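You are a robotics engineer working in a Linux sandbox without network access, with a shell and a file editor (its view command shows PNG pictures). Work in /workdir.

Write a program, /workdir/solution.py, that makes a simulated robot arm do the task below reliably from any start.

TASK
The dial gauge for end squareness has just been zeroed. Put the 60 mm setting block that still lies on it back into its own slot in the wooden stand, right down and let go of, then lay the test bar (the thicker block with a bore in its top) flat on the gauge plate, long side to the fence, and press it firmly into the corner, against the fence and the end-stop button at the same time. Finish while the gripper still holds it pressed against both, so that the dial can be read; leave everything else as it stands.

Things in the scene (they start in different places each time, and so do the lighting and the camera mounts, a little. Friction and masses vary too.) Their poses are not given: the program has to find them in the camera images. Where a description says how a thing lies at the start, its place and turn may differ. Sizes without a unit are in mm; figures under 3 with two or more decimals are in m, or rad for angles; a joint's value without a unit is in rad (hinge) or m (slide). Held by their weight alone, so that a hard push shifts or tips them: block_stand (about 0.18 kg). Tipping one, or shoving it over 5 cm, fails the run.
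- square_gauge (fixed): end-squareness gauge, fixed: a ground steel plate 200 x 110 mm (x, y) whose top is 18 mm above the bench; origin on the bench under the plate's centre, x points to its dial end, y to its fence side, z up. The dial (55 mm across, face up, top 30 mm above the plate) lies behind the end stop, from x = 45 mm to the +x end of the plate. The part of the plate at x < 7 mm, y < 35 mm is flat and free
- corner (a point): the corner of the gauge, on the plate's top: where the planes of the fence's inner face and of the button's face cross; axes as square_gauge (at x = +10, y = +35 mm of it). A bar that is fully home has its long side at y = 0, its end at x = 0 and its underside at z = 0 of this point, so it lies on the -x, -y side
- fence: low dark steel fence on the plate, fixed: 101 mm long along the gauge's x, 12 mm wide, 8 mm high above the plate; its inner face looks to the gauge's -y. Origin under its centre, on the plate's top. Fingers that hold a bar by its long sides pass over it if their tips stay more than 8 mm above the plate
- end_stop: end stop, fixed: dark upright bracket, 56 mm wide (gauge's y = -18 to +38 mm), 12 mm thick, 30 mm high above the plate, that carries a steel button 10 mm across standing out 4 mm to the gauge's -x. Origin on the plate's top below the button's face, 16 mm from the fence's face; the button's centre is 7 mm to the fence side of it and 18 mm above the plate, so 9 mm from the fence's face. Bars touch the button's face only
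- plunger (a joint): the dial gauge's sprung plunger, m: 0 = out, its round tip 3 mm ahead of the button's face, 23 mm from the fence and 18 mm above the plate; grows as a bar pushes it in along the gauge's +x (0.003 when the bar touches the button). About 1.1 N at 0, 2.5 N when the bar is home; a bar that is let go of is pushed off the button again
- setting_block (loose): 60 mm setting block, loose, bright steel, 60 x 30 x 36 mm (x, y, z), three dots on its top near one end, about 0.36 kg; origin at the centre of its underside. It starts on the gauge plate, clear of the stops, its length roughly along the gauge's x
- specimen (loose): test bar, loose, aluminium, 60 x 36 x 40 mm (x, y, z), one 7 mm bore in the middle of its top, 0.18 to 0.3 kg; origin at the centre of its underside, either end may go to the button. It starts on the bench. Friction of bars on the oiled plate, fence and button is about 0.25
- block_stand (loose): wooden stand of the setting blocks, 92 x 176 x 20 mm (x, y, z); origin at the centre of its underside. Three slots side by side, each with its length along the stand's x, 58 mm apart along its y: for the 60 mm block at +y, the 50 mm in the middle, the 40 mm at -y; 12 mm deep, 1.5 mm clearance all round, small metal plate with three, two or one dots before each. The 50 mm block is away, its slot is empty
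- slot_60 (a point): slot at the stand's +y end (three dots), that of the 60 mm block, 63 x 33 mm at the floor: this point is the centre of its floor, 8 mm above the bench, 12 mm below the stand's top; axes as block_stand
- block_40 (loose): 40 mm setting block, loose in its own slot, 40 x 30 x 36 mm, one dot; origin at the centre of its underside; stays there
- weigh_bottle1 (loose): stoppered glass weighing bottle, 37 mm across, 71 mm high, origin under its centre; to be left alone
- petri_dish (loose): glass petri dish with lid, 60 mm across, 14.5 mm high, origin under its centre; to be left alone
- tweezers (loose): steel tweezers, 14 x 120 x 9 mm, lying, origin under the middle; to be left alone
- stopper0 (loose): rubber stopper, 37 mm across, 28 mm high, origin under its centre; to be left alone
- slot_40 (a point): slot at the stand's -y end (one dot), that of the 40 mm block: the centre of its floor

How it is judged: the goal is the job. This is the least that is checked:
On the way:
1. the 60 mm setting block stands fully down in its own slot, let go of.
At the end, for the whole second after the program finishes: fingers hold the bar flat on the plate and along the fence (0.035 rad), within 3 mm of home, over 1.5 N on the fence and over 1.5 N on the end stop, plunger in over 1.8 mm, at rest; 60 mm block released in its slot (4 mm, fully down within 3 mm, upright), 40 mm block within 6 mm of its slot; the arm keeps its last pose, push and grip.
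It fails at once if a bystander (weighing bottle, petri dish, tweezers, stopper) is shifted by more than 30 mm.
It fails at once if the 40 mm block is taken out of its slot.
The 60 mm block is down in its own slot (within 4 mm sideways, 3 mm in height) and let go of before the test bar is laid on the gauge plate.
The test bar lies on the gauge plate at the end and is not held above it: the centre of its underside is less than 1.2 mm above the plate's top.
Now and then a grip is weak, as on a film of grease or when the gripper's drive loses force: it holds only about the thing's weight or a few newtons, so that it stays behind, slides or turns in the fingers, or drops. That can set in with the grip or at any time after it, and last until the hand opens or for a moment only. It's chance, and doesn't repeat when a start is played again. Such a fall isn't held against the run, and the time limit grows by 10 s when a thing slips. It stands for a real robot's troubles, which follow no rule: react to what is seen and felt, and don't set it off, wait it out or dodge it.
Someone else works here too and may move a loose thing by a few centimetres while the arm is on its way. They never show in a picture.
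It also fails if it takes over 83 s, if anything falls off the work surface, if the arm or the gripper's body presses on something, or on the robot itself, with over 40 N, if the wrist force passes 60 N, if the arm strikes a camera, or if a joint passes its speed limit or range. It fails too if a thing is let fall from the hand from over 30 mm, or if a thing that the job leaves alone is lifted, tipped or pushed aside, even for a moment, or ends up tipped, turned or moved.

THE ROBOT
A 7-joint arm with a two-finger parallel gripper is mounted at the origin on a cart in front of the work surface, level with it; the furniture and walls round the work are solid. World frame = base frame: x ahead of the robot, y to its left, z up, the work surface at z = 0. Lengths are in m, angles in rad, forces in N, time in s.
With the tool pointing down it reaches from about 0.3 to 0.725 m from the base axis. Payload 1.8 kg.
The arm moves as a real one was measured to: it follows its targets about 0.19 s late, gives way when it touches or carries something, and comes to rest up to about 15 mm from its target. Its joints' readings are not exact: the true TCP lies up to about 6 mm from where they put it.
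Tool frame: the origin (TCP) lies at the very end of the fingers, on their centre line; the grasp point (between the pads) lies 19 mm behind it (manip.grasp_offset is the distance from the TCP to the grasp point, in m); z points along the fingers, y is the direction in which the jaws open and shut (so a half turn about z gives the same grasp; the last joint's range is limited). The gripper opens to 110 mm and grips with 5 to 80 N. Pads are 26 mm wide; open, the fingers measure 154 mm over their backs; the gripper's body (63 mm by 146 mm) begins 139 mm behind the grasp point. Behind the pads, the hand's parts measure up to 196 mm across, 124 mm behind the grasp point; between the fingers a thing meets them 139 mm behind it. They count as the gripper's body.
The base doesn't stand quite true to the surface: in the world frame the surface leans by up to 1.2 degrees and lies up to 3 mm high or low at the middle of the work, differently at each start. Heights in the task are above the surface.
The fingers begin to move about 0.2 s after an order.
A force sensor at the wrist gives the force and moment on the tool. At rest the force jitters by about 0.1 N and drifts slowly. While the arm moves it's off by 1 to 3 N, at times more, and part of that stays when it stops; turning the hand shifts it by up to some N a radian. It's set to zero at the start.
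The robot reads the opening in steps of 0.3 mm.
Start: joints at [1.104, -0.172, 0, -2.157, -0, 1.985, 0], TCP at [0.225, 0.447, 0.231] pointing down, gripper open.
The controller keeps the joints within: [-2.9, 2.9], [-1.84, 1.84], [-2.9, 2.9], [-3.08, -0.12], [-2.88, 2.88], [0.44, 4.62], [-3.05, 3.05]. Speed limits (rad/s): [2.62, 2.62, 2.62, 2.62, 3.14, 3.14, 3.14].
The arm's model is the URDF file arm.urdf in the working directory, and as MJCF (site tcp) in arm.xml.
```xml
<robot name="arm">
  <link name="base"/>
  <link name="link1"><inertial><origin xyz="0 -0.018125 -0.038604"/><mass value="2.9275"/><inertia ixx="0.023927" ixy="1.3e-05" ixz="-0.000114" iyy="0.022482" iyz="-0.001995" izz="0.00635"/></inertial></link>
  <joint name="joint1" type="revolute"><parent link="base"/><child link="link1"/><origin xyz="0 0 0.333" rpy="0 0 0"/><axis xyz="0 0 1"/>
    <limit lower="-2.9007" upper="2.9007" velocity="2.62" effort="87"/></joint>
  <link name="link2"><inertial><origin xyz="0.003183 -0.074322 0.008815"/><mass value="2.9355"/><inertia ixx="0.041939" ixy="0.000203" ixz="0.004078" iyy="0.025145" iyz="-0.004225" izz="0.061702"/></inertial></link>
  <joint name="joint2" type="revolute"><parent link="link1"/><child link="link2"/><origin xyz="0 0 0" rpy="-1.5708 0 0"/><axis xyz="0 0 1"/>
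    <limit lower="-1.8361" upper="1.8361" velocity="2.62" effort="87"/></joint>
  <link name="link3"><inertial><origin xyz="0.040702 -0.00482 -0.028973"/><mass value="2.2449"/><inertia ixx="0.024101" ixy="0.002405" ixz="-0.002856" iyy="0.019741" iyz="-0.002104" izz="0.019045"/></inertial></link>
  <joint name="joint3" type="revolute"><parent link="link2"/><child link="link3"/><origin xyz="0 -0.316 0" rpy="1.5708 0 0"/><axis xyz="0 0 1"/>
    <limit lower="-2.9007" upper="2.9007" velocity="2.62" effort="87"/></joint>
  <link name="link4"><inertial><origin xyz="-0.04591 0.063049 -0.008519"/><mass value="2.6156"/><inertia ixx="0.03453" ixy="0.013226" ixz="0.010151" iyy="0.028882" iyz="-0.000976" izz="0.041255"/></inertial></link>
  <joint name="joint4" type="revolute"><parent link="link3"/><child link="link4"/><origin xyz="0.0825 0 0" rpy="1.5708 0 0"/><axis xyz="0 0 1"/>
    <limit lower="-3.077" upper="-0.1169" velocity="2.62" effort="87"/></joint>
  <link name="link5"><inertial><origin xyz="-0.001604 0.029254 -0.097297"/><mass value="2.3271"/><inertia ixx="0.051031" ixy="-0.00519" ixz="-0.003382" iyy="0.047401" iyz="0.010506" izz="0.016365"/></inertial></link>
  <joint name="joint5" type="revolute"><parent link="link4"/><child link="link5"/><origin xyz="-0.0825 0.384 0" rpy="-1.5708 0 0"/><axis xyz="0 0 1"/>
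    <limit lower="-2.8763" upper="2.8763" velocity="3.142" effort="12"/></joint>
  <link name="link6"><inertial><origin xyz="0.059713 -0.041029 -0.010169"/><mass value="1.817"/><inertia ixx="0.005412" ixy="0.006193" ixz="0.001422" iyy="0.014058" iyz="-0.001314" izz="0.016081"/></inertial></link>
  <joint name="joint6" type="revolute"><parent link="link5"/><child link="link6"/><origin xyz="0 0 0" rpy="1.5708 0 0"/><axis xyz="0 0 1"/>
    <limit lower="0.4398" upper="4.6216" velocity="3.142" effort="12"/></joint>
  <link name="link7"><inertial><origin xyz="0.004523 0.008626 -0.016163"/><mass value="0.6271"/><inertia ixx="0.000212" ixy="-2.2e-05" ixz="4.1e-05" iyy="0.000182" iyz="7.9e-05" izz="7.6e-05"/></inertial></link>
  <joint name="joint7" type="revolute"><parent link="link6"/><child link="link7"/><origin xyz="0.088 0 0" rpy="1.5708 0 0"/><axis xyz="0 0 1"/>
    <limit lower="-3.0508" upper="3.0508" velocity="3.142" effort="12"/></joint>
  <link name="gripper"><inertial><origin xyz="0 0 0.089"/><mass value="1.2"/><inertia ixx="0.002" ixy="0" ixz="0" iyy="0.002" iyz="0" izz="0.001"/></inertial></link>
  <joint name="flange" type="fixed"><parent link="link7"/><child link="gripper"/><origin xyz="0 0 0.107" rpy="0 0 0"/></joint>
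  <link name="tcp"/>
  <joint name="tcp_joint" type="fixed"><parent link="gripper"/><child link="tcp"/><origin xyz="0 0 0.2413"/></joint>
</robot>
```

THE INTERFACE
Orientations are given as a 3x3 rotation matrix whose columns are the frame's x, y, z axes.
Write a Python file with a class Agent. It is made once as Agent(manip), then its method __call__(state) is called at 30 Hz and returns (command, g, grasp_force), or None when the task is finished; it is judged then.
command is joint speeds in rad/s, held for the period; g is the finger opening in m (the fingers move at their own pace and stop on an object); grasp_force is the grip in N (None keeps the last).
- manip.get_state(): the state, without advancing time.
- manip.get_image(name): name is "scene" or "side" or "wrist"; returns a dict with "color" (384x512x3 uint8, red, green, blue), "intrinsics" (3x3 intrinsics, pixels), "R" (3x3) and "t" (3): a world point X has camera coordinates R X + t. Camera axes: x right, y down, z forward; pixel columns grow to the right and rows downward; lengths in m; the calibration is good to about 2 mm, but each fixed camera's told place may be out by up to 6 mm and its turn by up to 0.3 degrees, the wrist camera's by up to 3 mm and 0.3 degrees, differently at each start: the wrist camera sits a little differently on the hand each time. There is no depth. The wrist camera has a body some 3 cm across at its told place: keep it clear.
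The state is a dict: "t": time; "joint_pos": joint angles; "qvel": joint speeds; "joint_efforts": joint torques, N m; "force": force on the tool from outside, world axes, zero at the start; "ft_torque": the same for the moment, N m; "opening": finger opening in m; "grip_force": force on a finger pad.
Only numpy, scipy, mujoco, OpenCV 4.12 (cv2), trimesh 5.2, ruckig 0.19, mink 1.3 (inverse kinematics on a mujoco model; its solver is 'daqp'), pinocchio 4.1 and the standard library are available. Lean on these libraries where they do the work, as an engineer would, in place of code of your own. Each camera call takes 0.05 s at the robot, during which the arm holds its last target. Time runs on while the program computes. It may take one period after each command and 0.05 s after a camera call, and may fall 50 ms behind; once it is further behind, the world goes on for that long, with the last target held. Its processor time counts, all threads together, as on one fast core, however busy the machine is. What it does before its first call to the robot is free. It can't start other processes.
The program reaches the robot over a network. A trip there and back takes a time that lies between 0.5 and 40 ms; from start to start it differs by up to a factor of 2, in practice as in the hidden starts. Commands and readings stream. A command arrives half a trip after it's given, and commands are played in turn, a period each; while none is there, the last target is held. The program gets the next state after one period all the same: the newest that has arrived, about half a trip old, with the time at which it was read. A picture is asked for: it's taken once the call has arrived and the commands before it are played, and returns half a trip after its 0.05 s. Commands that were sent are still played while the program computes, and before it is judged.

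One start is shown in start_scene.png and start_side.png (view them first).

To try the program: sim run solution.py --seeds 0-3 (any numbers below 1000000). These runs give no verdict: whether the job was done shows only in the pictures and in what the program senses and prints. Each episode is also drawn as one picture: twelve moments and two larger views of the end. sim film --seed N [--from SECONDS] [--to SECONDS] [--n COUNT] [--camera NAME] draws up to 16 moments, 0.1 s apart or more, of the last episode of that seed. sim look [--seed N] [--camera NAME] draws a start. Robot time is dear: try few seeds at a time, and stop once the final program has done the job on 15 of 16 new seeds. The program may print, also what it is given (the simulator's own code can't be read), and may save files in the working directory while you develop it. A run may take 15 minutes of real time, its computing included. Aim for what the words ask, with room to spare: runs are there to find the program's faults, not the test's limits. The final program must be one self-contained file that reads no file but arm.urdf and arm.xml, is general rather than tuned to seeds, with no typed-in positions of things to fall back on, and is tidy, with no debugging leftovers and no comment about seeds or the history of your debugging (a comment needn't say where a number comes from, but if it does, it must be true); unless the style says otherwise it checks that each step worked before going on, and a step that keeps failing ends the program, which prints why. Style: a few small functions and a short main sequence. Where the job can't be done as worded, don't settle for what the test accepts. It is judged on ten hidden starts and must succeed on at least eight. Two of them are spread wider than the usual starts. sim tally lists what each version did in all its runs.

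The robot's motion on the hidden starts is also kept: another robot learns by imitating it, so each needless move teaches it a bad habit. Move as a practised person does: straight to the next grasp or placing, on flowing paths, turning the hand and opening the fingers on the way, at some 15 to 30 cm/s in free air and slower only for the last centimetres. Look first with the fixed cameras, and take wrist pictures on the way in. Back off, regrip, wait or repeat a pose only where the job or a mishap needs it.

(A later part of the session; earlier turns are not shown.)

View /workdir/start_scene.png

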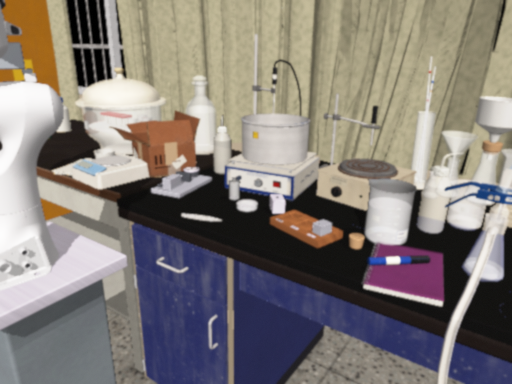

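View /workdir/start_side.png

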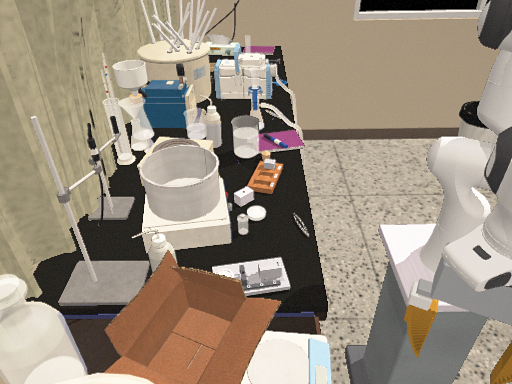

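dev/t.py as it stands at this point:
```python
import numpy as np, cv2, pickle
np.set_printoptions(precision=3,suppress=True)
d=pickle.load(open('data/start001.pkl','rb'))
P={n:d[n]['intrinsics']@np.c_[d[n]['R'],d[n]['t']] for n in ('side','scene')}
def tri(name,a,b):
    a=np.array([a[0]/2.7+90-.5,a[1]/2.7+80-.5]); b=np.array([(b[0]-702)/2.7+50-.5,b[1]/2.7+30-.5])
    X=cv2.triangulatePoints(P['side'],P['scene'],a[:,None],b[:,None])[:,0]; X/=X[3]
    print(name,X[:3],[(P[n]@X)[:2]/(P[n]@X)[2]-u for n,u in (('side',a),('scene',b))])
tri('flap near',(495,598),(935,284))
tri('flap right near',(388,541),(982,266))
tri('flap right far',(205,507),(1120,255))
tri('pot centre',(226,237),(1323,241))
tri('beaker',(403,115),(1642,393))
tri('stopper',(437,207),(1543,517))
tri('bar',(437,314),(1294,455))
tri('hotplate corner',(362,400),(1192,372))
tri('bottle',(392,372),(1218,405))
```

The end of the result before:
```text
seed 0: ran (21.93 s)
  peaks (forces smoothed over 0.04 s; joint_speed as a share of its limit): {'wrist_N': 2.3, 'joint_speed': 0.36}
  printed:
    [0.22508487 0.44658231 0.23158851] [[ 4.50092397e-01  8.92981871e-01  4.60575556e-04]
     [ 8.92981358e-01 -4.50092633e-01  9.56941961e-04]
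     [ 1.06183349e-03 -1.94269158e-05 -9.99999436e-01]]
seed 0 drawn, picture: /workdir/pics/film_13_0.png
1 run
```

```bash
cd /workdir; cat > dev/t.py <<'E'
import numpy as np, cv2, pickle, pinocchio as pin
np.set_printoptions(precision=4,suppress=True,linewidth=200)
d=pickle.load(open('data/hover.pkl','rb'))
m=pin.buildModelFromUrdf('arm.urdf'); dd=m.createData(); f=m.getFrameId('tcp')
def fk(q):
    pin.framesForwardKinematics(m,dd,q); T=dd.oMf[f]; return T.translation.copy(),T.rotation.copy()
w=[c for c in d['pics'] if c['name']=='wrist']
for i,c in enumerate(w):
    p,R=fk(c['after']['joint_pos']); C=-c['R'].T@c['t']; p0,R0=fk(c['before']['joint_pos'])
    print(i,round(c['before']['t'],3),round(c['after']['t'],3),p,R.T@(C-p),R0.T@(C-p0))
print(R.T@c['R'].T)
sel=[3,4,6,8,10,16,19,21,22,23,24,25]
cv2.imwrite('pics/t.png',np.vstack([np.hstack([w[i]['color'][...,::-1] for i in sel[k:k+3]]) for k in (0,3,6,9)]))
for st,q,g in d['log'][::4]:
    p,R=fk(st['joint_pos']); pt,Rt=fk(q)
    print('%.2f'%st['t'],np.round(pt*1e3,1),np.round((p-pt)*1e3,1),np.round((st['joint_pos']-q)*1e3,1),np.round(st['force'],1),round(st['opening'],4))
E
python3 dev/t.py
```

View /workdir/pics/t.png

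View /workdir/pics/film_13_0.png

```text
0 0.0 0.15 [0.2251 0.4466 0.2316] [ 0.0741  0.0221 -0.2211] [ 0.0741  0.0221 -0.2211]
1 0.65 0.7 [0.2367 0.4335 0.2274] [ 0.0764  0.0149 -0.2226] [ 0.0741  0.0221 -0.2211]
2 1.2 1.258 [0.3119 0.2987 0.218 ] [ 0.078  -0.0037 -0.2223] [ 0.0732  0.0263 -0.2209]
3 1.758 1.808 [0.3912 0.1212 0.2074] [ 0.0697  0.0021 -0.2213] [ 0.0741  0.0221 -0.2211]
4 2.308 2.358 [0.4197 0.0487 0.1977] [ 0.0727  0.0202 -0.2214] [ 0.0741  0.0221 -0.2211]
5 3.058 3.108 [0.4217 0.0489 0.1976] [ 0.0741  0.0221 -0.2211] [ 0.0741  0.0221 -0.2211]
6 3.308 3.358 [0.4217 0.0489 0.1975] [ 0.0741  0.0221 -0.2212] [ 0.0741  0.0221 -0.2211]
7 3.558 3.608 [0.4251 0.0493 0.1932] [ 0.0731  0.0225 -0.2229] [ 0.0741  0.0221 -0.2211]
8 3.808 3.858 [0.4304 0.0498 0.1703] [ 0.0733  0.0224 -0.2274] [ 0.0741  0.0221 -0.2211]
9 4.058 4.108 [0.4328 0.05   0.1341] [ 0.0735  0.0223 -0.2283] [ 0.0741  0.0221 -0.2211]
10 4.308 4.367 [0.4346 0.0498 0.1022] [ 0.0735  0.0222 -0.2261] [ 0.0742  0.0221 -0.2202]
11 4.567 4.617 [0.4359 0.0497 0.0877] [ 0.0737  0.0222 -0.2225] [ 0.0741  0.0221 -0.2211]
12 5.317 5.367 [0.4366 0.0497 0.0862] [ 0.0741  0.0221 -0.2211] [ 0.0741  0.0221 -0.2211]
13 6.467 6.517 [0.4376 0.0494 0.0864] [ 0.0741  0.0221 -0.2211] [ 0.0741  0.0221 -0.2211]
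14 7.517 7.567 [0.4375 0.051  0.0862] [ 0.0741  0.0221 -0.2211] [ 0.0741  0.0221 -0.2211]
15 8.567 8.617 [0.4378 0.051  0.0864] [ 0.0741  0.0221 -0.2211] [ 0.0741  0.0221 -0.2211]
16 9.617 9.675 [0.4378 0.0503 0.0864] [ 0.0741  0.0221 -0.2211] [ 0.0741  0.0221 -0.2211]
17 10.575 10.625 [0.4432 0.0494 0.1261] [ 0.0739  0.021  -0.2211] [ 0.0741  0.0221 -0.2211]
18 10.925 10.975 [0.4442 0.0201 0.1256] [ 0.0719  0.015  -0.2213] [ 0.0741  0.0221 -0.2211]
19 11.275 11.325 [ 0.439  -0.0557  0.1239] [ 0.0736  0.0096 -0.2211] [ 0.0741  0.0221 -0.2211]
20 11.625 11.675 [ 0.4207 -0.1441  0.1238] [ 0.0763  0.0108 -0.221 ] [ 0.0741  0.0221 -0.2211]
21 11.975 12.025 [ 0.4132 -0.2115  0.1227] [ 0.0749  0.0152 -0.2214] [ 0.0741  0.0221 -0.2211]
22 12.325 12.375 [ 0.4138 -0.2387  0.1196] [ 0.0738  0.0209 -0.2214] [ 0.0741  0.0221 -0.2211]
23 13.075 13.125 [ 0.415  -0.24    0.1192] [ 0.0741  0.0221 -0.2211] [ 0.0741  0.0221 -0.2211]
24 14.625 14.675 [ 0.4174 -0.2417  0.0591] [ 0.0741  0.0221 -0.2211] [ 0.0741  0.0221 -0.2211]
25 16.575 16.633 [ 0.5272 -0.2656  0.1576] [ 0.0741  0.0221 -0.221 ] [ 0.0741  0.0221 -0.2211]
26 18.133 18.183 [ 0.5262 -0.265   0.0767] [ 0.0741  0.0221 -0.2211] [ 0.0741  0.0221 -0.2211]
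27 20.583 20.633 [ 0.5783 -0.1693  0.2556] [ 0.074   0.0221 -0.2211] [ 0.0741  0.0221 -0.2211]
[[-0.0005 -0.9744 -0.2246]
 [ 1.     -0.0008  0.0012]
 [-0.0013 -0.2246  0.9744]]
0.00 [225.1 446.6 231.6] [-0.  0.  0.] [ 0.  -1.   0.  -1.3  0.   1.4 -0. ] [0. 0. 0.] 0.1105
0.28 [226.1 444.6 231.4] [-1.   2.   0.2] [ 3.7  2.9 -0.   3.2  0.   0.7 -3.2] [ 0.  -0.1  0. ] 0.1105
0.42 [230.5 436.  230.7] [-5.3 10.5  0.8] [ 19.3  19.2  -0.1  22.3   0.   -2.1 -16.6] [-0.4  0.1  0.1] 0.0963
0.55 [239.7 418.2 229.3] [-12.   26.2   1.5] [ 47.1  52.2  -0.2  58.6   0.   -7.1 -42.6] [-0.8  0.8 -0.2] 0.0632
0.73 [254.1 390.4 227.1] [-14.6  39.   -0.5] [ 68.7  89.4  -0.7  92.3   0.  -13.1 -59.3] [-1.   0.6 -0.3] 0.0602
0.87 [273.3 353.3 224.2] [-21.6  57.1   0.2] [111.5 122.9  -3.5 125.6   0.  -18.5 -86. ] [-0.6  0.7 -0.5] 0.0599
1.00 [296.1 309.1 220.6] [-29.2  74.5   2. ] [159.5 141.8  -3.9 144.2   0.  -22.8 -93.6] [-0.5  1.6 -0.6] 0.0599
1.13 [321.1 260.7 216.8] [-32.6  83.6   3.6] [196.2 135.6  -5.3 138.1   0.  -27.2 -93.1] [ 0.3  1.7 -0.3] 0.0599
1.32 [346.6 211.4 212.9] [-22.9  62.1   3.8] [163.4  85.1 -11.4  90.2   0.  -34.  -81.4] [ 1.5 -2.5 -0.6] 0.0599
1.46 [370.8 164.6 209.1] [-30.3  69.1   5.4] [196.3  48.6 -15.6  61.8   0.  -40.6 -88.5] [ 0.3 -0.1 -0.4] 0.0599
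1.59 [391.9 123.7 205.9] [-32.9  69.3   5.6] [199.8   9.4 -15.6  28.1   0.  -42.3 -78.8] [-0.   1.   0.4] 0.0599
1.73 [408.8  91.1 203.3] [-28.8  56.9   5.1] [164.3 -20.6 -15.6  -0.3   0.  -38.7 -77.9] [ 1.9 -0.2 -0.6] 0.0599
1.91 [420.6  68.2 201.5] [-19.5  27.    4.5] [ 84.6 -38.7 -15.6 -19.8   0.  -28.3 -72.7] [ 1.9 -3.   0.2] 0.0599
2.04 [427.3  55.2 200.4] [-18.7  19.2   2.6] [ 64.  -45.  -15.6 -31.6   0.  -20.4 -61.3] [ 1.6 -1.1 -0.2] 0.0599
2.17 [429.8  50.5 200. ] [-15.5   9.2  -0.3] [ 38.7 -38.4 -15.6 -33.7   0.  -11.  -44.1] [ 0.4 -1.4 -0.3] 0.0599
2.31 [430.  50. 200.] [-11.3   0.4  -2. ] [ 16.7 -26.2 -15.6 -27.2   0.   -6.4 -33.1] [ 1.1 -1.3  0.2] 0.0599
2.49 [430.  50. 200.] [-8.8 -2.3 -2.6] [  9.5 -16.8 -15.4 -20.1   0.   -5.7 -24.9] [ 0.9 -1.2 -0.3] 0.0599
2.62 [430.  50. 200.] [-8.4 -1.5 -2.5] [  9.5 -15.5 -13.3 -18.7   0.   -5.7 -21.1] [ 1.1 -1.1 -0.1] 0.0599
2.76 [430.  50. 200.] [-8.3 -1.1 -2.4] [  9.5 -15.5 -12.1 -18.4   0.   -5.7 -19.5] [ 1.  -0.9 -0.2] 0.0599
2.89 [430.  50. 200.] [-8.3 -1.1 -2.4] [  9.5 -15.5 -12.  -18.4   0.   -5.7 -19.2] [ 0.9 -1.1 -0.2] 0.0599
3.02 [430.  50. 200.] [-8.3 -1.1 -2.4] [  9.5 -15.5 -12.  -18.4   0.   -5.7 -19.2] [ 1.  -1.  -0.2] 0.0599
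3.21 [430.1  50.  198.7] [-8.4 -1.1 -1.1] [  9.6 -17.1 -12.  -16.3   0.   -9.3 -19.1] [ 1.  -1.  -0.3] 0.0599
3.39 [430.8  50.  191.2] [-8.9 -1.1  6.2] [  9.7 -25.7 -12.   -5.    0.  -29.2 -18.9] [ 0.8 -1.1  0.1] 0.0599
3.52 [432.1  50.  175.9] [-9.  -0.9 20. ] [ 10.1 -41.7 -12.   17.    0.  -66.6 -18.6] [ 0.7 -0.9  0.1] 0.0599
3.71 [434.   50.  154.4] [-6.4 -0.5 32. ] [ 10.6 -53.5 -12.   37.8   0.  -96.5 -18.1] [ 0.9 -1.4  0.4] 0.0599
3.89 [436.   50.  130.6] [-5.  -0.1 34.9] [  11.1  -61.4  -12.    38.6    0.  -103.7  -17.6] [ 1.4 -0.9  0. ] 0.0599
4.03 [437.9  50.  109.1] [-6.3 -0.1 37. ] [  11.6  -71.7  -12.    35.9    0.  -115.   -17.1] [ 0.6 -0.5  0.1] 0.0599
4.21 [439.2  50.   93.8] [-5.8 -0.1 26. ] [ 11.7 -56.7 -12.   20.    0.  -85.  -16.7] [ 1.4 -1.2 -0.4] 0.0599
4.40 [439.9  50.   86.3] [-5.  -0.2 12.8] [ 11.4 -30.2 -12.    9.4   0.  -50.3 -16.6] [ 0.6 -0.8 -0.6] 0.0599
4.53 [440.  50.  85.] [-4.6 -0.3  5.4] [ 11.2 -12.7 -12.    6.5   0.  -32.8 -16.5] [ 1.1 -0.8 -0.7] 0.0599
4.72 [440.  50.  85.] [-3.7 -0.3  1.2] [ 11.1  -1.2 -12.    6.3   0.  -22.  -16.5] [ 0.9 -1.  -0.2] 0.0599
4.85 [440.  50.  85.] [-3.5 -0.3  1.1] [ 11.1  -0.8 -12.    6.3   0.  -21.1 -16.5] [ 0.8 -1.1 -0.1] 0.0599
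4.98 [440.  50.  85.] [-3.5 -0.3  1.2] [ 11.1  -0.8 -12.    6.3   0.  -20.8 -16.5] [ 0.8 -0.9 -0.1] 0.0599
5.12 [440.  50.  85.] [-3.4 -0.3  1.2] [ 11.1  -0.8 -12.    6.3   0.  -20.8 -16.5] [ 0.8 -1.  -0.1] 0.0599
5.25 [440.  50.  85.] [-3.4 -0.3  1.2] [ 11.1  -0.8 -12.    6.3   0.  -20.8 -16.5] [ 0.8 -1.1 -0.1] 0.0599
5.53 [440.4  50.   85. ] [-3.8 -0.3  1.2] [ 11.2  -2.  -12.    5.    0.  -20.7 -16.4] [ 0.8 -1.  -0.2] 0.0599
5.67 [442.6  50.   85. ] [-6.  -0.3  1.2] [ 11.8  -8.3 -12.   -1.9   0.  -19.9 -15.9] [ 0.9 -1.   0. ] 0.0599
5.80 [444.  50.  85.] [-7.  -0.3  1.2] [ 11.9 -12.2 -12.   -6.2   0.  -18.5 -15.5] [ 0.9 -1.  -0.1] 0.0599
5.93 [444.  50.  85.] [-6.6 -0.5  1.4] [ 11.5 -12.2 -12.   -6.3   0.  -17.2 -15.5] [ 1.1 -0.9 -0.1] 0.0599
6.07 [444.  50.  85.] [-6.4 -0.5  1.4] [ 11.2 -12.2 -12.   -6.3   0.  -16.7 -15.5] [ 0.9 -0.9 -0. ] 0.0599
6.20 [444.  50.  85.] [-6.4 -0.6  1.4] [ 11.2 -12.2 -12.   -6.3   0.  -16.6 -15.5] [ 0.9 -0.9 -0.1] 0.0599
6.33 [444.  50.  85.] [-6.4 -0.6  1.4] [ 11.2 -12.2 -12.   -6.3   0.  -16.6 -15.5] [ 1.  -1.  -0.2] 0.0599
6.47 [444.  50.  85.] [-6.4 -0.6  1.4] [ 11.1 -12.2 -12.   -6.3   0.  -16.6 -15.6] [ 0.9 -0.9 -0.1] 0.0599
6.65 [444.   51.4  85. ] [-6.4 -1.9  1.4] [  8.1 -12.6 -12.   -6.8   0.  -16.6 -18.6] [ 0.9 -1.  -0.2] 0.0599
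6.78 [444.   53.6  85. ] [-6.4 -4.1  1.4] [  3.2 -13.4 -12.   -7.6   0.  -16.4 -23.5] [ 0.9 -1.  -0.1] 0.0599
6.92 [444.  54.  85.] [-6.4 -4.1  1.3] [  2.3 -13.4 -10.9  -7.8   0.  -16.2 -23.9] [ 0.7 -0.9  0.1] 0.0599
7.05 [444.  54.  85.] [-6.4 -3.3  1.3] [  2.3 -13.2  -8.9  -7.8   0.  -16.  -22.2] [ 0.8 -1.1 -0.1] 0.0599
7.18 [444.  54.  85.] [-6.5 -3.   1.2] [  2.3 -13.   -8.2  -7.8   0.  -15.9 -21.6] [ 0.7 -0.8 -0. ] 0.0599
7.32 [444.  54.  85.] [-6.5 -3.   1.2] [  2.3 -13.   -8.1  -7.8   0.  -15.9 -21.6] [ 0.8 -1.  -0. ] 0.0599
7.45 [444.  54.  85.] [-6.5 -3.   1.2] [  2.3 -13.   -8.1  -7.8   0.  -15.9 -21.6] [ 0.9 -1.  -0. ] 0.0599
7.63 [444.   54.   85.4] [-6.5 -3.   0.8] [  2.3 -12.2  -8.1  -8.2   0.  -14.7 -21.6] [ 0.9 -1.  -0. ] 0.0599
7.77 [444.   54.   87.6] [-6.5 -3.  -1.4] [  2.3  -7.9  -8.1 -10.1   0.   -8.4 -21.6] [ 0.9 -1.  -0.1] 0.0599
7.90 [444.  54.  89.] [-6.5 -3.  -2.8] [  2.3  -5.2  -8.1 -11.4   0.   -4.4 -21.6] [ 0.8 -0.9 -0.1] 0.0599
8.03 [444.  54.  89.] [-6.4 -3.  -2.8] [  2.3  -5.2  -8.1 -11.4   0.   -4.4 -21.6] [ 0.8 -1.  -0.1] 0.0599
8.17 [444.  54.  89.] [-6.3 -3.  -2.7] [  2.3  -5.2  -8.1 -11.1   0.   -4.4 -21.6] [ 0.9 -0.9 -0. ] 0.0599
8.30 [444.  54.  89.] [-6.2 -3.  -2.6] [  2.3  -5.2  -8.1 -11.    0.   -4.4 -21.6] [ 1.  -0.9 -0.1] 0.0599
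8.43 [444.  54.  89.] [-6.2 -3.  -2.6] [  2.3  -5.2  -8.1 -11.    0.   -4.4 -21.6] [ 0.8 -1.   0. ] 0.0599
8.57 [444.  54.  89.] [-6.2 -3.  -2.6] [  2.3  -5.1  -8.1 -10.9   0.   -4.4 -21.5] [ 0.9 -0.9  0. ] 0.0599
8.75 [442.6  52.6  87.6] [-4.9 -1.6 -1.2] [  5.   -3.4  -8.1  -4.9   0.   -8.8 -18.8] [ 0.8 -1.  -0. ] 0.0599
8.88 [440.4  50.4  85.4] [-2.7  0.6  1. ] [  9.4  -0.8  -8.1   4.9   0.  -15.9 -14.5] [ 0.9 -1.  -0.1] 0.0599
9.02 [440.  50.  85.] [-2.2  1.   1.4] [ 10.1  -0.3  -8.1   6.7   0.  -17.2 -13.7] [ 0.9 -0.9  0. ] 0.0599
9.15 [440.  50.  85.] [-2.2  0.6  1.4] [  9.3  -0.3  -8.1   6.7   0.  -17.2 -13.7] [ 0.9 -1.   0. ] 0.0599
9.28 [440.  50.  85.] [-2.2  0.4  1.4] [  8.7  -0.3  -8.1   6.7   0.  -17.2 -13.7] [ 0.9 -1.1  0.1] 0.0599
9.42 [440.  50.  85.] [-2.2  0.3  1.4] [  8.6  -0.3  -8.1   6.7   0.  -17.2 -13.7] [ 0.9 -1.   0. ] 0.0599
9.55 [440.  50.  85.] [-2.2  0.3  1.4] [  8.6  -0.3  -8.1   6.7   0.  -17.2 -13.7] [ 0.9 -1.   0.1] 0.0599
9.74 [440.   50.   86.6] [-2.2  0.3 -0.2] [  8.6   2.9  -8.1   5.2   0.  -12.6 -13.7] [ 0.7 -1.   0.1] 0.0599
9.88 [440.   50.   98.4] [ -2.2   0.3 -12. ] [  8.6  25.8  -8.1  -6.1   0.   21.6 -13.7] [ 0.8 -1.   0.1] 0.0599
10.01 [440.   50.  116.6] [ -1.8   0.4 -29.7] [  8.6  57.2  -8.1 -25.6   0.   73.8 -13.7] [ 0.4 -0.9 -1.1] 0.0599
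10.14 [440.   50.  128.4] [  0.    0.6 -34.3] [  8.6  64.9  -8.1 -31.9   0.   91.7 -13.7] [ 1.  -0.7 -1.6] 0.0599
10.28 [440.  50. 130.] [  1.9   0.9 -20.8] [  8.7  42.6  -8.1 -16.    0.   56.8 -13.6] [ 0.5 -1.4  0.2] 0.0599
10.41 [439.9  48.  129.9] [ 3.8  3.1 -8.1] [13.1 19.9 -8.1 -4.4  0.  30.4 -6.4] [ 0.7 -0.7  1.1] 0.0599
10.54 [439.3  39.5 129.6] [ 4.1 11.2 -3.6] [31.3 13.2 -8.1  0.7  0.  21.6 23.9] [ 0.9 -0.8  0.4] 0.0458
10.72 [438.1  22.3 129.1] [ 5.1 23.4 -3. ] [58.9 19.1 -8.1  8.8  0.  17.4 82.5] [ 1.1 -0.8  0.2] 0.0304
10.86 [436.3  -4.1 128.2] [ 7.3 40.5 -2.2] [ 98.4  24.8  -8.1  17.1   0.   13.7 148.6] [ 0.5 -0.1 -0.2] 0.0301
11.04 [434. -38. 127.] [10.  45.2 -1.8] [110.5  24.9  -8.1  19.    0.    9.8 171.6] [ 1.5 -2.   0.2] 0.0301
11.18 [431.4 -77.1 125.7] [11.2 58.5 -1.4] [141.9  15.1  -8.1  10.8   0.    6.1 227.8] [ 0.2  0.3 -0.3] 0.0301
11.36 [ 428.6 -117.9  124.3] [ 9.  52.6 -0.4] [127.3  -6.3  -8.1  -8.    0.    2.6 205.2] [ 1.1 -1.3 -0. ] 0.0301
11.49 [ 426. -157.  123.] [ 5.1 57.1  0.9] [132.7 -36.6  -8.3 -35.9   0.    0.1 226.3] [ 0.9 -0.5 -1.5] 0.0301
11.62 [ 423.7 -190.9  121.8] [-0.3 59.5  1.9] [129.6 -67.1  -8.3 -65.9   0.   -0.7 220. ] [ 0.4 -0.9  0.4] 0.0301
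11.81 [ 421.9 -217.3  120.9] [-6.  42.2  2.9] [ 84.5 -74.3  -8.3 -72.8   0.   -0.1 154.6] [ 0.1 -1.8  0.3] 0.0301
11.94 [ 420.7 -234.5  120.4] [-6.9 36.3  2.9] [ 69.3 -71.9  -8.3 -71.6   0.    1.  126.2] [ 1.4 -1.1 -0.2] 0.0301
12.12 [ 420.1 -243.   120.1] [-7.4 18.4  1.8] [ 33.8 -47.8  -8.3 -49.    0.    1.8  65.2] [ 1.  -1.9 -0.1] 0.0301
12.26 [ 420. -245.  120.] [-7.  10.5  0.4] [ 19.4 -32.2  -8.3 -35.1   0.    2.   38.1] [ 0.6 -0.4 -0.1] 0.0301
12.44 [ 420. -245.  120.] [-5.8  5.4 -0.7] [ 11.6 -19.   -8.3 -23.2   0.    2.   19.3] [ 0.6 -0.6 -0. ] 0.0301
12.57 [ 420. -245.  120.] [-5.1  5.  -0.9] [ 11.5 -16.4  -8.3 -20.9   0.    2.   16.9] [ 1.  -0.4  0. ] 0.0301
12.71 [ 420. -245.  120.] [-5.   5.  -0.9] [ 11.5 -16.3  -8.3 -20.6   0.    2.   16.2] [ 0.9 -0.5  0.1] 0.0301
12.84 [ 420. -245.  120.] [-5.   5.  -0.8] [ 11.5 -16.3  -8.3 -20.5   0.    2.   16. ] [ 1.  -0.4  0.1] 0.0301
12.97 [ 420. -245.  120.] [-5.   5.  -0.8] [ 11.5 -16.3  -8.3 -20.5   0.    2.   15.9] [ 1.  -0.4 -0. ] 0.0301
13.16 [ 420.  -245.   119.7] [-5.   5.  -0.5] [ 11.5 -16.7  -8.3 -20.2   0.    1.2  15.9] [ 1.  -0.5  0. ] 0.0301
13.29 [ 420.  -245.   113.8] [-5.   5.   5.4] [ 11.5 -26.   -8.3 -13.7   0.  -14.5  15.9] [ 0.9 -0.4  0. ] 0.0301
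13.43 [ 420.  -245.    99.2] [-5.3  5.1 19.1] [ 11.5 -48.3  -8.3   1.    0.  -53.2  15.9] [ 0.6 -0.1  0.5] 0.0301
13.56 [ 420.  -245.    80.8] [-4.   4.4 32.5] [ 11.5 -68.8  -8.3  16.9   0.  -89.8  15.9] [ 0.6 -0.5  0.9] 0.0301
13.69 [ 420.  -245.    66.2] [-1.9  3.1 34. ] [ 11.5 -69.4  -8.3  20.5   0.  -92.3  15.9] [ 1.1 -0.3  0.7] 0.0301
13.82 [ 420.  -245.    60.3] [-1.9  3.  21.3] [ 11.5 -45.5  -8.3  11.6   0.  -62.6  15.9] [ 0.2 -0.8 -0.5] 0.0301
13.96 [ 420. -245.   60.] [-2.9  3.5  6.2] [ 11.5 -14.8  -8.3   4.2   0.  -30.8  15.9] [-0.1 -0.6 -0.4] 0.0301
14.09 [ 420. -245.   60.] [-3.1  3.6 -0.5] [ 11.5   0.7  -8.3   3.6   0.  -18.4  15.9] [ 0.6 -0.5 -0.4] 0.0301
14.22 [ 420. -245.   60.] [-2.8  3.4 -1. ] [ 11.5   2.1  -8.3   3.6   0.  -16.2  15.9] [ 0.8 -0.5 -0.2] 0.0301
14.36 [ 420. -245.   60.] [-2.6  3.3 -0.9] [ 11.5   2.1  -8.3   3.6   0.  -15.6  15.9] [ 0.7 -0.6 -0.1] 0.0301
14.49 [ 420. -245.   60.] [-2.6  3.3 -0.9] [ 11.5   2.1  -8.3   3.6   0.  -15.5  15.9] [ 0.8 -0.6 -0. ] 0.0301
14.62 [ 420. -245.   60.] [-2.6  3.3 -0.9] [ 11.5   2.1  -8.3   3.5   0.  -15.4  15.8] [ 0.7 -0.7 -0. ] 0.0301
14.81 [ 422.4 -245.4   62.2] [-4.9  3.7 -3.1] [ 9.8  0.5 -8.3 -5.4  0.  -8.1 11. ] [ 0.8 -0.6  0. ] 0.0301
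14.94 [ 431.4 -247.1   70.4] [-13.9   5.3 -11.3] [  3.6  -6.3  -8.3 -40.    0.   19.7  -7.6] [ 0.5 -0.7 -0.1] 0.0442
15.07 [ 447.8 -250.1   85.3] [-27.1   7.  -23.8] [ -7.3 -21.4  -7.2 -99.3   0.   69.9 -40.8] [-0.2 -0.1 -0.6] 0.059
15.21 [ 469.3 -254.   104.8] [-37.9   6.8 -33.4] [ -20.4  -45.8   -3.8 -161.     0.   121.   -76.7] [-0.2 -0.7 -0.9] 0.0599
15.34 [ 491.9 -258.1  125.3] [-44.5   7.  -35.4] [ -27.3  -73.5   -0.9 -200.8    0.   139.8  -91.9] [-0.3 -0.9 -1.3] 0.0599
15.47 [ 511.2 -261.6  142.9] [-42.6   7.1 -29.9] [ -25.   -90.9    0.4 -206.9   -0.   134.   -88.1] [ 0.7 -0.8  0.1] 0.0599
15.61 [ 524.1 -263.9  154.6] [-33.4   6.4 -19.7] [ -18.2  -89.6    1.4 -177.4   -0.   109.6  -71. ] [ 1.9 -0.8  0.7] 0.0599
15.74 [ 529.4 -264.9  159.5] [-20.6   4.5  -8.5] [ -10.9  -70.7    1.7 -122.5   -0.    74.9  -48.5] [ 2.2 -0.6  1.2] 0.0599
15.88 [ 530. -265.  160.] [-9.3  2.  -0.9] [ -5.9 -45.8   1.7 -69.   -0.   45.1 -30.3] [ 1.7 -0.7  0.5] 0.0599
16.01 [ 530. -265.  160.] [-4.1  0.1  0.3] [ -4.7 -28.5   1.7 -42.2  -0.   32.6 -23. ] [ 1.  -0.7  0.7] 0.0599
16.14 [ 530. -265.  160.] [-3.  -0.5 -1.5] [ -4.7 -19.7   1.7 -34.4  -0.   30.1 -21. ] [ 1.  -0.8 -0.1] 0.0599
16.27 [ 530. -265.  160.] [-2.9 -0.5 -2.8] [ -4.7 -16.5   1.7 -32.9  -0.   29.7 -20.4] [ 0.9 -0.8 -0. ] 0.0599
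16.41 [ 530. -265.  160.] [-2.9 -0.5 -2.8] [ -4.8 -16.2   1.7 -32.4  -0.   29.2 -20.2] [ 0.6 -0.8  0.1] 0.0599
16.54 [ 530. -265.  160.] [-2.8 -0.6 -2.5] [ -4.8 -16.2   1.7 -31.8  -0.   28.7 -20.1] [ 0.8 -0.7  0. ] 0.0599
16.73 [ 530.  -265.   157.2] [-2.8 -0.6  0.4] [ -4.7 -18.9   1.7 -27.6  -0.   21.9 -20.1] [ 0.8 -0.6  0.1] 0.0599
16.87 [ 530.  -265.   143.2] [-2.8 -0.5 14.1] [ -4.8 -33.    1.7  -9.6  -0.  -10.6 -20.1] [ 0.9 -0.7  0.4] 0.0599
17.00 [ 530. -265.  120.] [-3.8 -0.1 33.7] [ -4.8 -53.6   1.7  17.1  -0.  -64.  -20. ] [ 0.8 -0.9  1. ] 0.0599
17.13 [ 530.  -265.    96.8] [-4.2  0.2 44.5] [  -4.8  -64.3    1.7   34.5   -0.  -100.7  -20. ] [ 0.8 -0.5  2.2] 0.0599
17.27 [ 530.  -265.    82.8] [-3.5 -0.2 35.7] [ -4.8 -52.4   1.7  27.5  -0.  -84.8 -20. ] [ 1.  -1.   0.8] 0.0599
17.40 [ 530. -265.   80.] [-4.2  0.2 14.1] [ -4.8 -21.5   1.7  12.   -0.  -44.5 -20. ] [ 0.4 -0.7 -1.3] 0.0599
17.53 [ 530. -265.   80.] [-4.9  0.5 -0.7] [ -4.7   2.2   1.7   5.5  -0.  -20.  -20. ] [ 0.9 -0.4 -2.2] 0.0599
17.67 [ 530. -265.   80.] [-4.6  0.4 -3.5] [ -4.8   7.8   1.7   5.5  -0.  -14.9 -20. ] [ 0.3 -0.6  0. ] 0.0599
17.80 [ 530. -265.   80.] [-3.9  0.1 -3.3] [ -4.8   7.8   1.7   5.5  -0.  -13.  -20. ] [ 0.7 -0.4 -0.1] 0.0599
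17.93 [ 530. -265.   80.] [-3.9  0.  -3.3] [ -4.7   7.8   1.7   5.5  -0.  -12.7 -20. ] [ 0.8 -0.5  0. ] 0.0599
18.07 [ 530. -265.   80.] [-3.8  0.  -3.3] [ -4.8   7.8   1.7   5.5  -0.  -12.6 -20. ] [ 0.7 -0.4  0.1] 0.0599
18.35 [ 530.  -264.4   81. ] [-3.8 -0.5 -4.3] [ -5.6   9.9   1.7   5.7  -0.  -10.6 -20.8] [ 0.8 -0.5 -0.1] 0.0599
18.48 [ 530.  -259.4   90.4] [ -3.8  -5.6 -13.7] [-13.3  29.6   1.7   7.1  -0.    7.6 -28.4] [ 0.7 -0.6 -0.1] 0.0599
18.62 [ 530.  -248.   111.4] [ -2.9 -16.3 -33.4] [-29.   69.4   1.7   7.2  -0.   49.5 -43.5] [ 0.3 -0.8 -0.9] 0.0599
18.75 [ 530.  -232.5  140. ] [  1.5 -27.7 -53.3] [-43.7 106.8   1.7   0.4  -0.  104.  -57.8] [ 1.1 -1.9 -0.9] 0.0599
18.88 [ 530.  -217.   168.6] [  3.8 -31.  -61.5] [-48.2 116.    1.8 -11.6  -0.  127.  -62.7] [ 1.1 -0.6 -1.1] 0.0599
19.02 [ 530.  -205.6  189.6] [  5.6 -25.5 -51.9] [-39.6  93.1   2.2 -17.6   0.  112.  -55. ] [ 1.1 -1.4 -0.8] 0.0599
19.15 [ 530.  -200.6  199. ] [  6.3 -14.5 -29.9] [-22.8  52.2   3.1 -14.    0.   72.7 -38.7] [ 0.6 -0.9  1.2] 0.0599
19.28 [ 530. -200.  200.] [ 5.2 -4.5 -9.2] [ -7.7  14.7   3.5  -8.6   0.   35.5 -23.6] [0.3 0.1 1. ] 0.0599
19.42 [ 533.2 -198.1  203.9] [ 0.4 -3.2 -4.9] [ -8.5  -5.7   3.5 -23.5   0.   32.1 -23.7] [ 0.7 -0.2  0.8] 0.0599
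19.55 [ 543.8 -191.7  216.5] [-10.9  -9.2 -17.4] [-25.  -21.2   3.5 -75.1   0.   66.2 -39.2] [ 0.9 -0.9 -0.4] 0.0599
19.68 [ 558.9 -182.7  234.7] [-24.8 -15.6 -31.5] [ -43.1  -46.2    3.5 -142.7    0.   106.   -55.6] [-0.1 -1.1 -1.6] 0.0599
19.82 [ 572.4 -174.6  250.9] [-30.  -15.9 -33.3] [ -45.3  -67.5    3.5 -174.6    0.   117.3  -57.6] [-0.1 -1.5 -0.5] 0.0599
19.95 [ 579.2 -170.5  259. ] [-23.   -9.4 -21.3] [ -30.   -68.5    3.5 -146.5   -0.    92.9  -43.7] [ 0.8 -1.3  0.6] 0.0599
20.08 [ 580. -170.  260.] [-11.2  -1.4  -6.2] [-11.  -52.1   3.5 -87.8  -0.   55.  -26.2] [ 1.4 -0.   0.4] 0.0599
20.22 [ 580. -170.  260.] [-4.5  1.4 -0.1] [ -3.3 -36.4   3.5 -52.4  -0.   35.7 -18.7] [ 0.9 -0.4  0.8] 0.0599
20.35 [ 580. -170.  260.] [-2.5  0.9 -1.4] [ -3.1 -25.8   3.4 -41.   -0.   31.5 -18.2] [ 0.9 -0.7  0. ] 0.0599
20.48 [ 580. -170.  260.] [-1.9  0.7 -3.7] [ -3.1 -19.6   3.4 -38.1  -0.   31.4 -18.2] [ 1.  -0.9 -0.2] 0.0599
```

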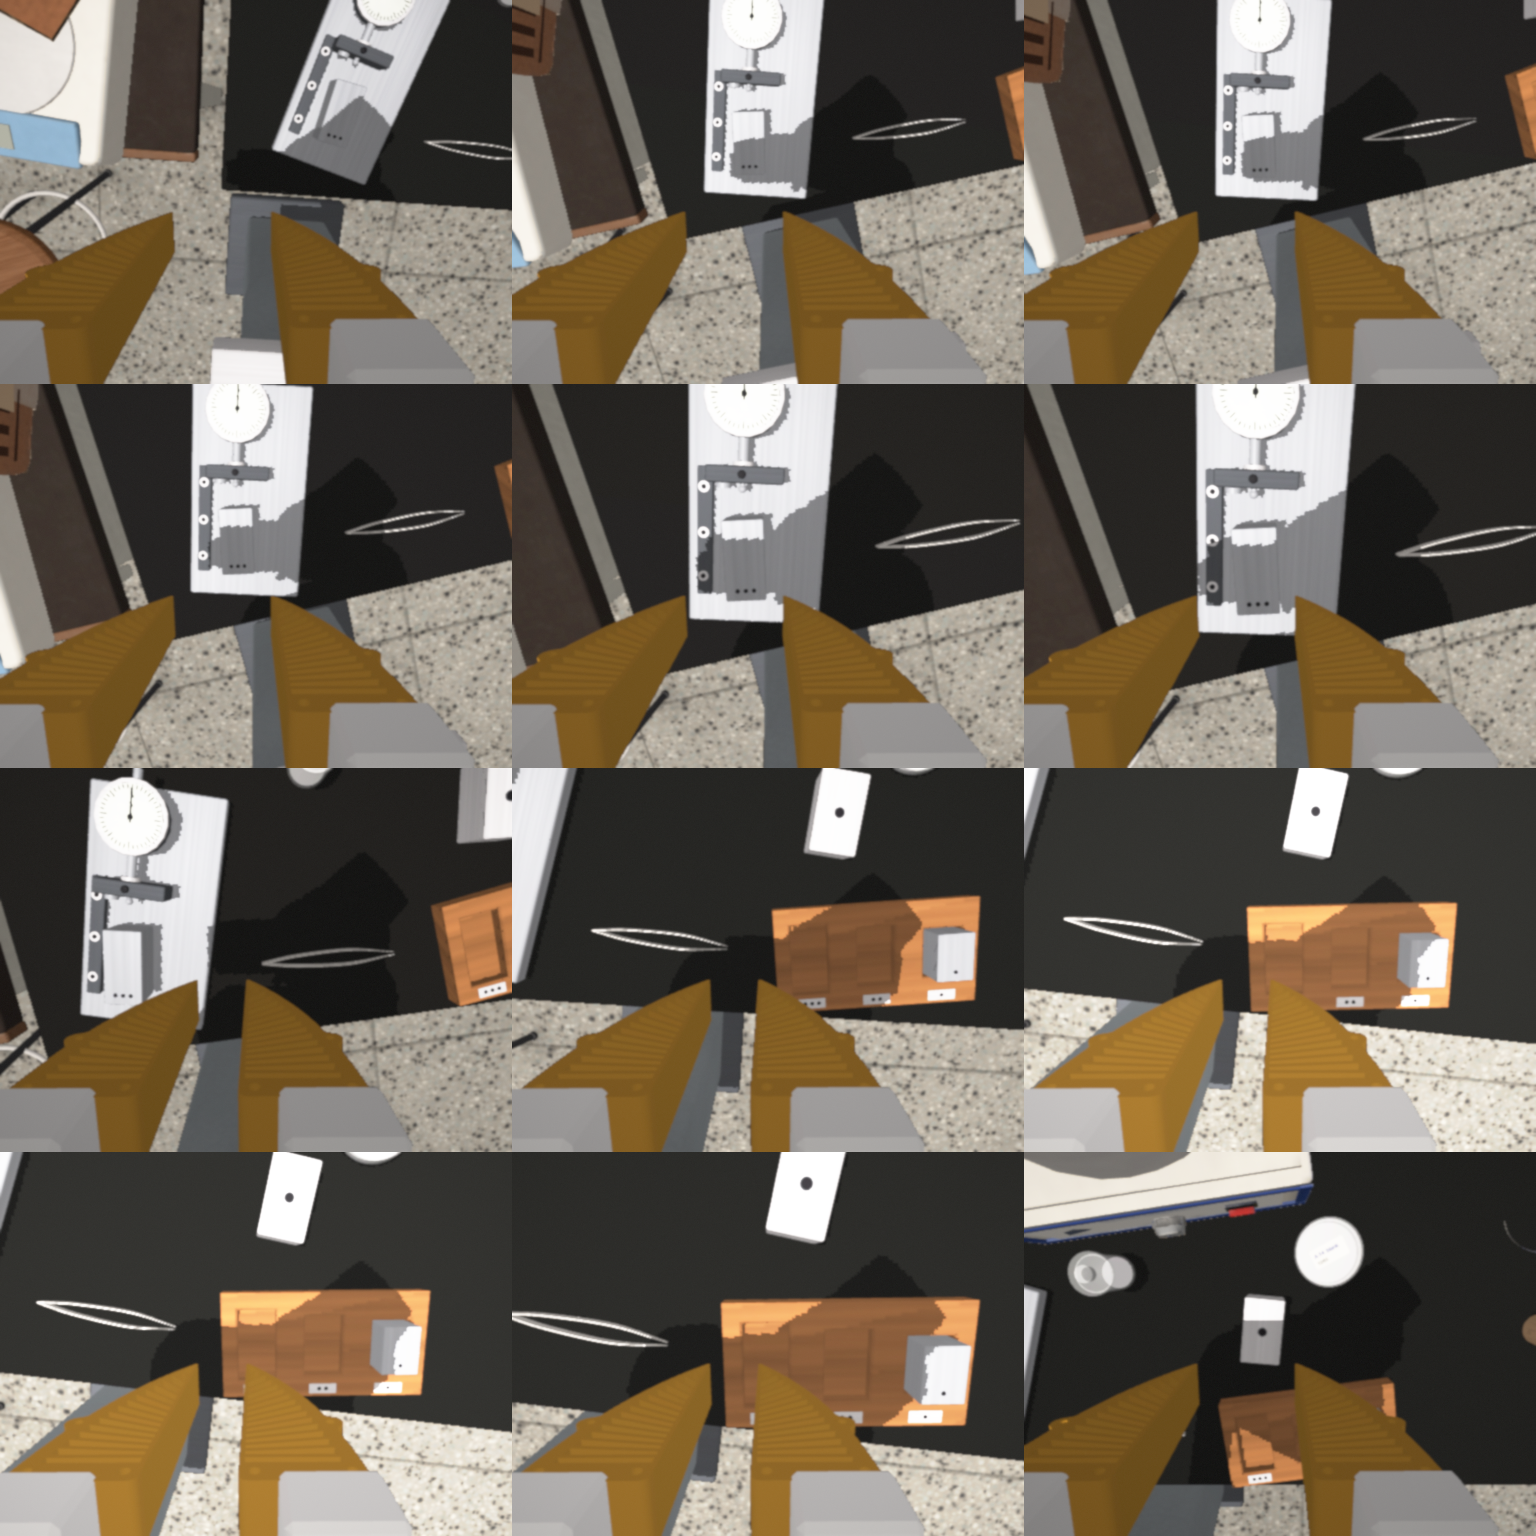

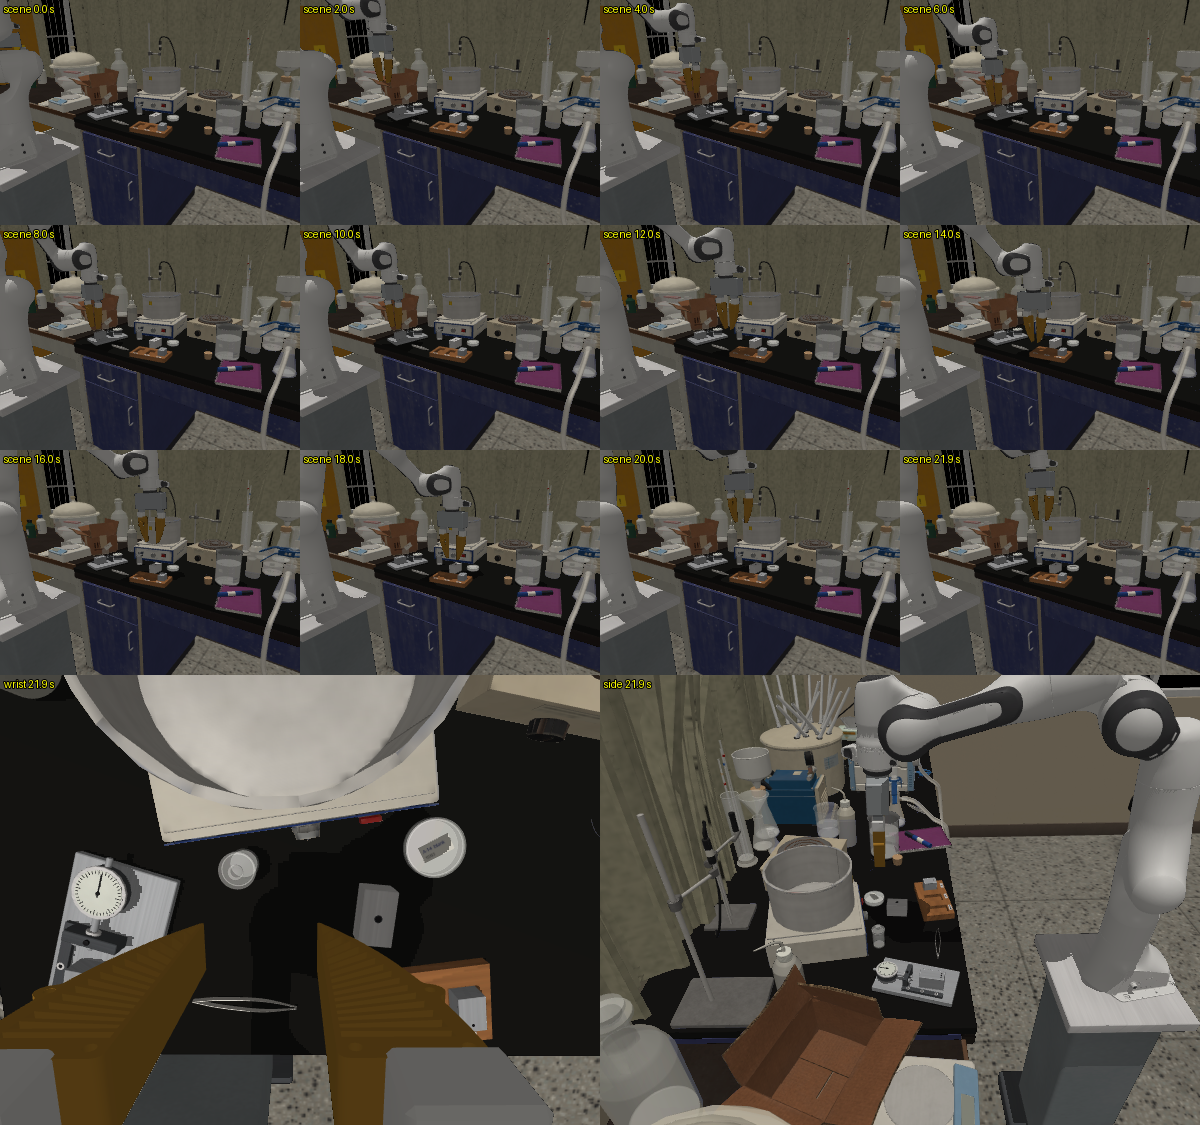

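```bash
cd /workdir; cat > dev/t.py <<'E'
import numpy as np, cv2, pickle, pinocchio as pin
np.set_printoptions(precision=3,suppress=True,linewidth=200)
d=pickle.load(open('data/hover.pkl','rb'))
m=pin.buildModelFromUrdf('arm.urdf'); dd=m.createData(); f=m.getFrameId('tcp')
L=d['log']; t=np.array([l[0]['t'] for l in L]); q=np.array([l[0]['joint_pos'] for l in L]); qd=np.array([l[0]['qvel'] for l in L]); tau=np.array([l[0]['joint_efforts'] for l in L]); qt=np.array([l[1] for l in L])
print(np.diff(t)[:60]); print('noise',np.diff(q[72:84],axis=0).std(0)*1e3, tau[72:84].std(0), qd[72:84].std(0))
g=np.array([pin.computeGeneralizedGravity(m,dd,x).copy() for x in q])
for i in [0,80,150,180,215,245,275,365,410,465,515]: print(i,t[i].round(2),(tau-g)[i-3 if i else 0:i+3].mean(0),(qt-q)[i]*1e3)
for off in (0,0.1,0.2413):
 for delay in (0.02,0.04,0.06,0.08):
  A=[];b=[]
  for i in range(5,len(t)):
    J=pin.computeFrameJacobian(m,dd,q[i],f,pin.LOCAL_WORLD_ALIGNED).copy(); R=dd.oMf[f].rotation
    J[:3]+=np.cross(J[3:].T,-R[:,2]*off).T
    tt=np.stack([t,t+1/30-1e-4],1).ravel(); qq=np.stack([np.vstack([qt[:1],qt[:-1]]),qt],1).reshape(-1,7)
    e=np.array([np.interp(t[i]-delay,tt,qq[:,j]) for j in range(7)])-q[i]
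    A.append(np.c_[np.diag(e),J[:3].T@J[:3]@e,J[3:].T@J[3:]@e,-np.diag(qd[i]),-J[:3].T@J[:3]@qd[i],-J[3:].T@J[3:]@qd[i],np.eye(7)]); b.append((tau-g)[i])
  A=np.vstack(A); b=np.concatenate(b); x=np.linalg.lstsq(A,b,rcond=None)[0]
  print(off,delay,(A@x-b).std().round(3),x.round(1))
E
python3 dev/t.py
```

```text
[0.183 0.033 0.033 0.033 0.033 0.033 0.033 0.033 0.033 0.033 0.033 0.033 0.033 0.033 0.033 0.083 0.033 0.033 0.033 0.033 0.033 0.033 0.033 0.033 0.033 0.033 0.033 0.033 0.033 0.033 0.092 0.033 0.033
 0.033 0.033 0.033 0.033 0.033 0.033 0.033 0.033 0.033 0.033 0.033 0.033 0.083 0.033 0.033 0.033 0.033 0.033 0.033 0.033 0.033 0.033 0.033 0.033 0.033 0.033 0.033]
noise [0.002 0.001 0.019 0.005 0.003 0.001 0.037] [0.041 0.039 0.04  0.044 0.045 0.039 0.044] [0.    0.001 0.001 0.001 0.001 0.001 0.002]
0 0.0 [-0.175 -0.215 -0.133 -0.153  0.006 -0.069 -0.026] [-0.021  1.025  0.     1.336 -0.021 -1.374  0.049]
80 3.02 [-0.663  0.237  0.256  1.535  0.088  0.594  0.397] [-9.54  15.498 12.034 18.407 -0.036  5.688 19.186]
150 5.87 [-0.902  0.51   0.088  0.379  0.134  0.645  0.353] [-11.713  12.212  12.036   6.307  -0.026  17.763  15.523]
180 6.92 [-0.133  0.545  0.421  0.544  0.163  0.634  0.403] [-2.302 13.352 10.938  7.784 -0.024 16.166 23.895]
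215 8.13 [-0.139 -0.34   0.318  1.302  0.136  0.511  0.413] [-2.3    5.157  8.148 11.199 -0.026  4.368 21.558]
245 9.18 [-0.871  0.233 -0.18  -0.413  0.099  0.522  0.302] [-9.087  0.307  8.146 -6.681 -0.027 17.235 13.683]
275 10.24 [-0.85  -2.105 -0.128  1.445  0.111 -0.542  0.303] [ -8.631 -49.351   8.144  20.457  -0.032 -66.524  13.686]
365 13.59 [-0.85   2.463  0.008 -1.434 -0.123  0.521 -0.42 ] [-11.517  71.208   8.293 -19.46   -0.015  94.19  -15.912]
410 15.14 [ 0.232 -0.725  0.313  2.96   0.125 -0.324  0.352] [ 13.777  32.468   5.842 131.693  -0.003 -99.267  60.853]
465 17.03 [-0.012  2.83  -0.273 -1.296  0.184  0.393  0.41 ] [  4.751  57.819  -1.733 -23.428   0.013  77.887  19.993]
515 18.85 [ 1.225 -4.614  0.853  2.63   0.194 -0.56   0.414] [  48.319 -116.939   -1.742    8.817   -0.001 -125.121   62.629]
0 0.02 0.259 [   37.9    43.7    52.2    18.9 -4565.9    19.4    14.2   180.1     4.8     7.3     7.7    15.3     4.7   -18.4     2.3     2.3    21.9     1.     -0.3     0.     -0.3    -0.      0.     -0.1
     0. ]
0 0.04 0.231 [   46.1    48.6    54.2    21.1 -4581.2    20.8    14.9   210.6     5.7     7.9     8.5    15.3     5.2   -12.      2.3     2.2    22.9     1.     -0.2     0.1    -0.3    -0.1    -0.     -0.1
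    -0. ]
0 0.06 0.237 [   49.9    54.2    56.8    22.2 -4463.2    21.9    15.3   243.      5.8     7.5     9.4    17.1     5.3    -1.6     2.2     2.1    23.      0.9    -0.2     0.1    -0.3    -0.2    -0.     -0.2
    -0. ]
0 0.08 0.279 [   46.2    60.3    59.8    21.8 -4204.6    22.8    15.4   270.6     5.1     6.2    10.1    19.8     5.1     3.8     1.9     1.8    21.4     0.6    -0.3     0.1    -0.3    -0.2    -0.     -0.2
    -0. ]
0.1 0.02 0.231 [   33.3    38.2    49.7    18.6 -2802.4    20.6    12.9   210.      7.2     6.5     7.1    15.9     4.7   -12.5     2.5     2.1    26.3     1.5    -0.3     0.     -0.3     0.      0.     -0.
    -0. ]
0.1 0.04 0.186 [   41.1    42.     51.1    20.3 -2818.6    22.4    13.1   251.8     9.      7.      7.9    15.3     5.1    -9.5     2.6     2.     28.5     1.6    -0.2     0.1    -0.3    -0.     -0.     -0.1
    -0. ]
0.1 0.06 0.179 [   44.9    46.5    53.3    20.9 -2698.6    23.9    12.7   298.6    10.      6.8     8.8    17.3     5.2    -3.5     2.5     1.7    29.7     1.5    -0.2     0.1    -0.3    -0.1    -0.     -0.1
    -0. ]
0.1 0.08 0.225 [   41.6    52.1    56.3    20.1 -2438.     25.1    12.1   341.6    10.1     5.5     9.7    20.8     4.9    -0.6     2.2     1.4    28.8     1.3    -0.3     0.1    -0.3    -0.2    -0.     -0.2
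    -0. ]
0.2413 0.02 0.215 [ 29.6  28.2  45.3  22.4 165.7  20.3  12.  234.    9.1   5.8   5.8  16.4   5.4   3.5   2.5   1.9  29.9   1.9  -0.3   0.   -0.2   0.1   0.    0.1  -0. ]
0.2413 0.04 0.153 [ 37.   29.3  45.4  24.5  54.6  22.2  11.5 287.2  11.9   6.3   6.4  15.2   5.8   2.    2.6   1.7  33.3   2.1  -0.3   0.1  -0.2   0.    0.    0.   -0. ]
0.2413 0.06 0.126 [ 40.9  30.8  46.2  25.6  67.1  23.6  10.1 349.6  14.1   6.1   7.2  17.2   5.9   0.3   2.5   1.4  35.9   2.1  -0.3   0.1  -0.2  -0.    0.    0.   -0. ]
0.2413 0.08 0.173 [ 38.3  33.4  48.4  25.3 227.   24.7   8.3 410.8  15.5   5.    8.1  21.8   5.7  -1.4   2.1   1.   36.    1.9  -0.3   0.1  -0.3  -0.1   0.   -0.   -0. ]
```

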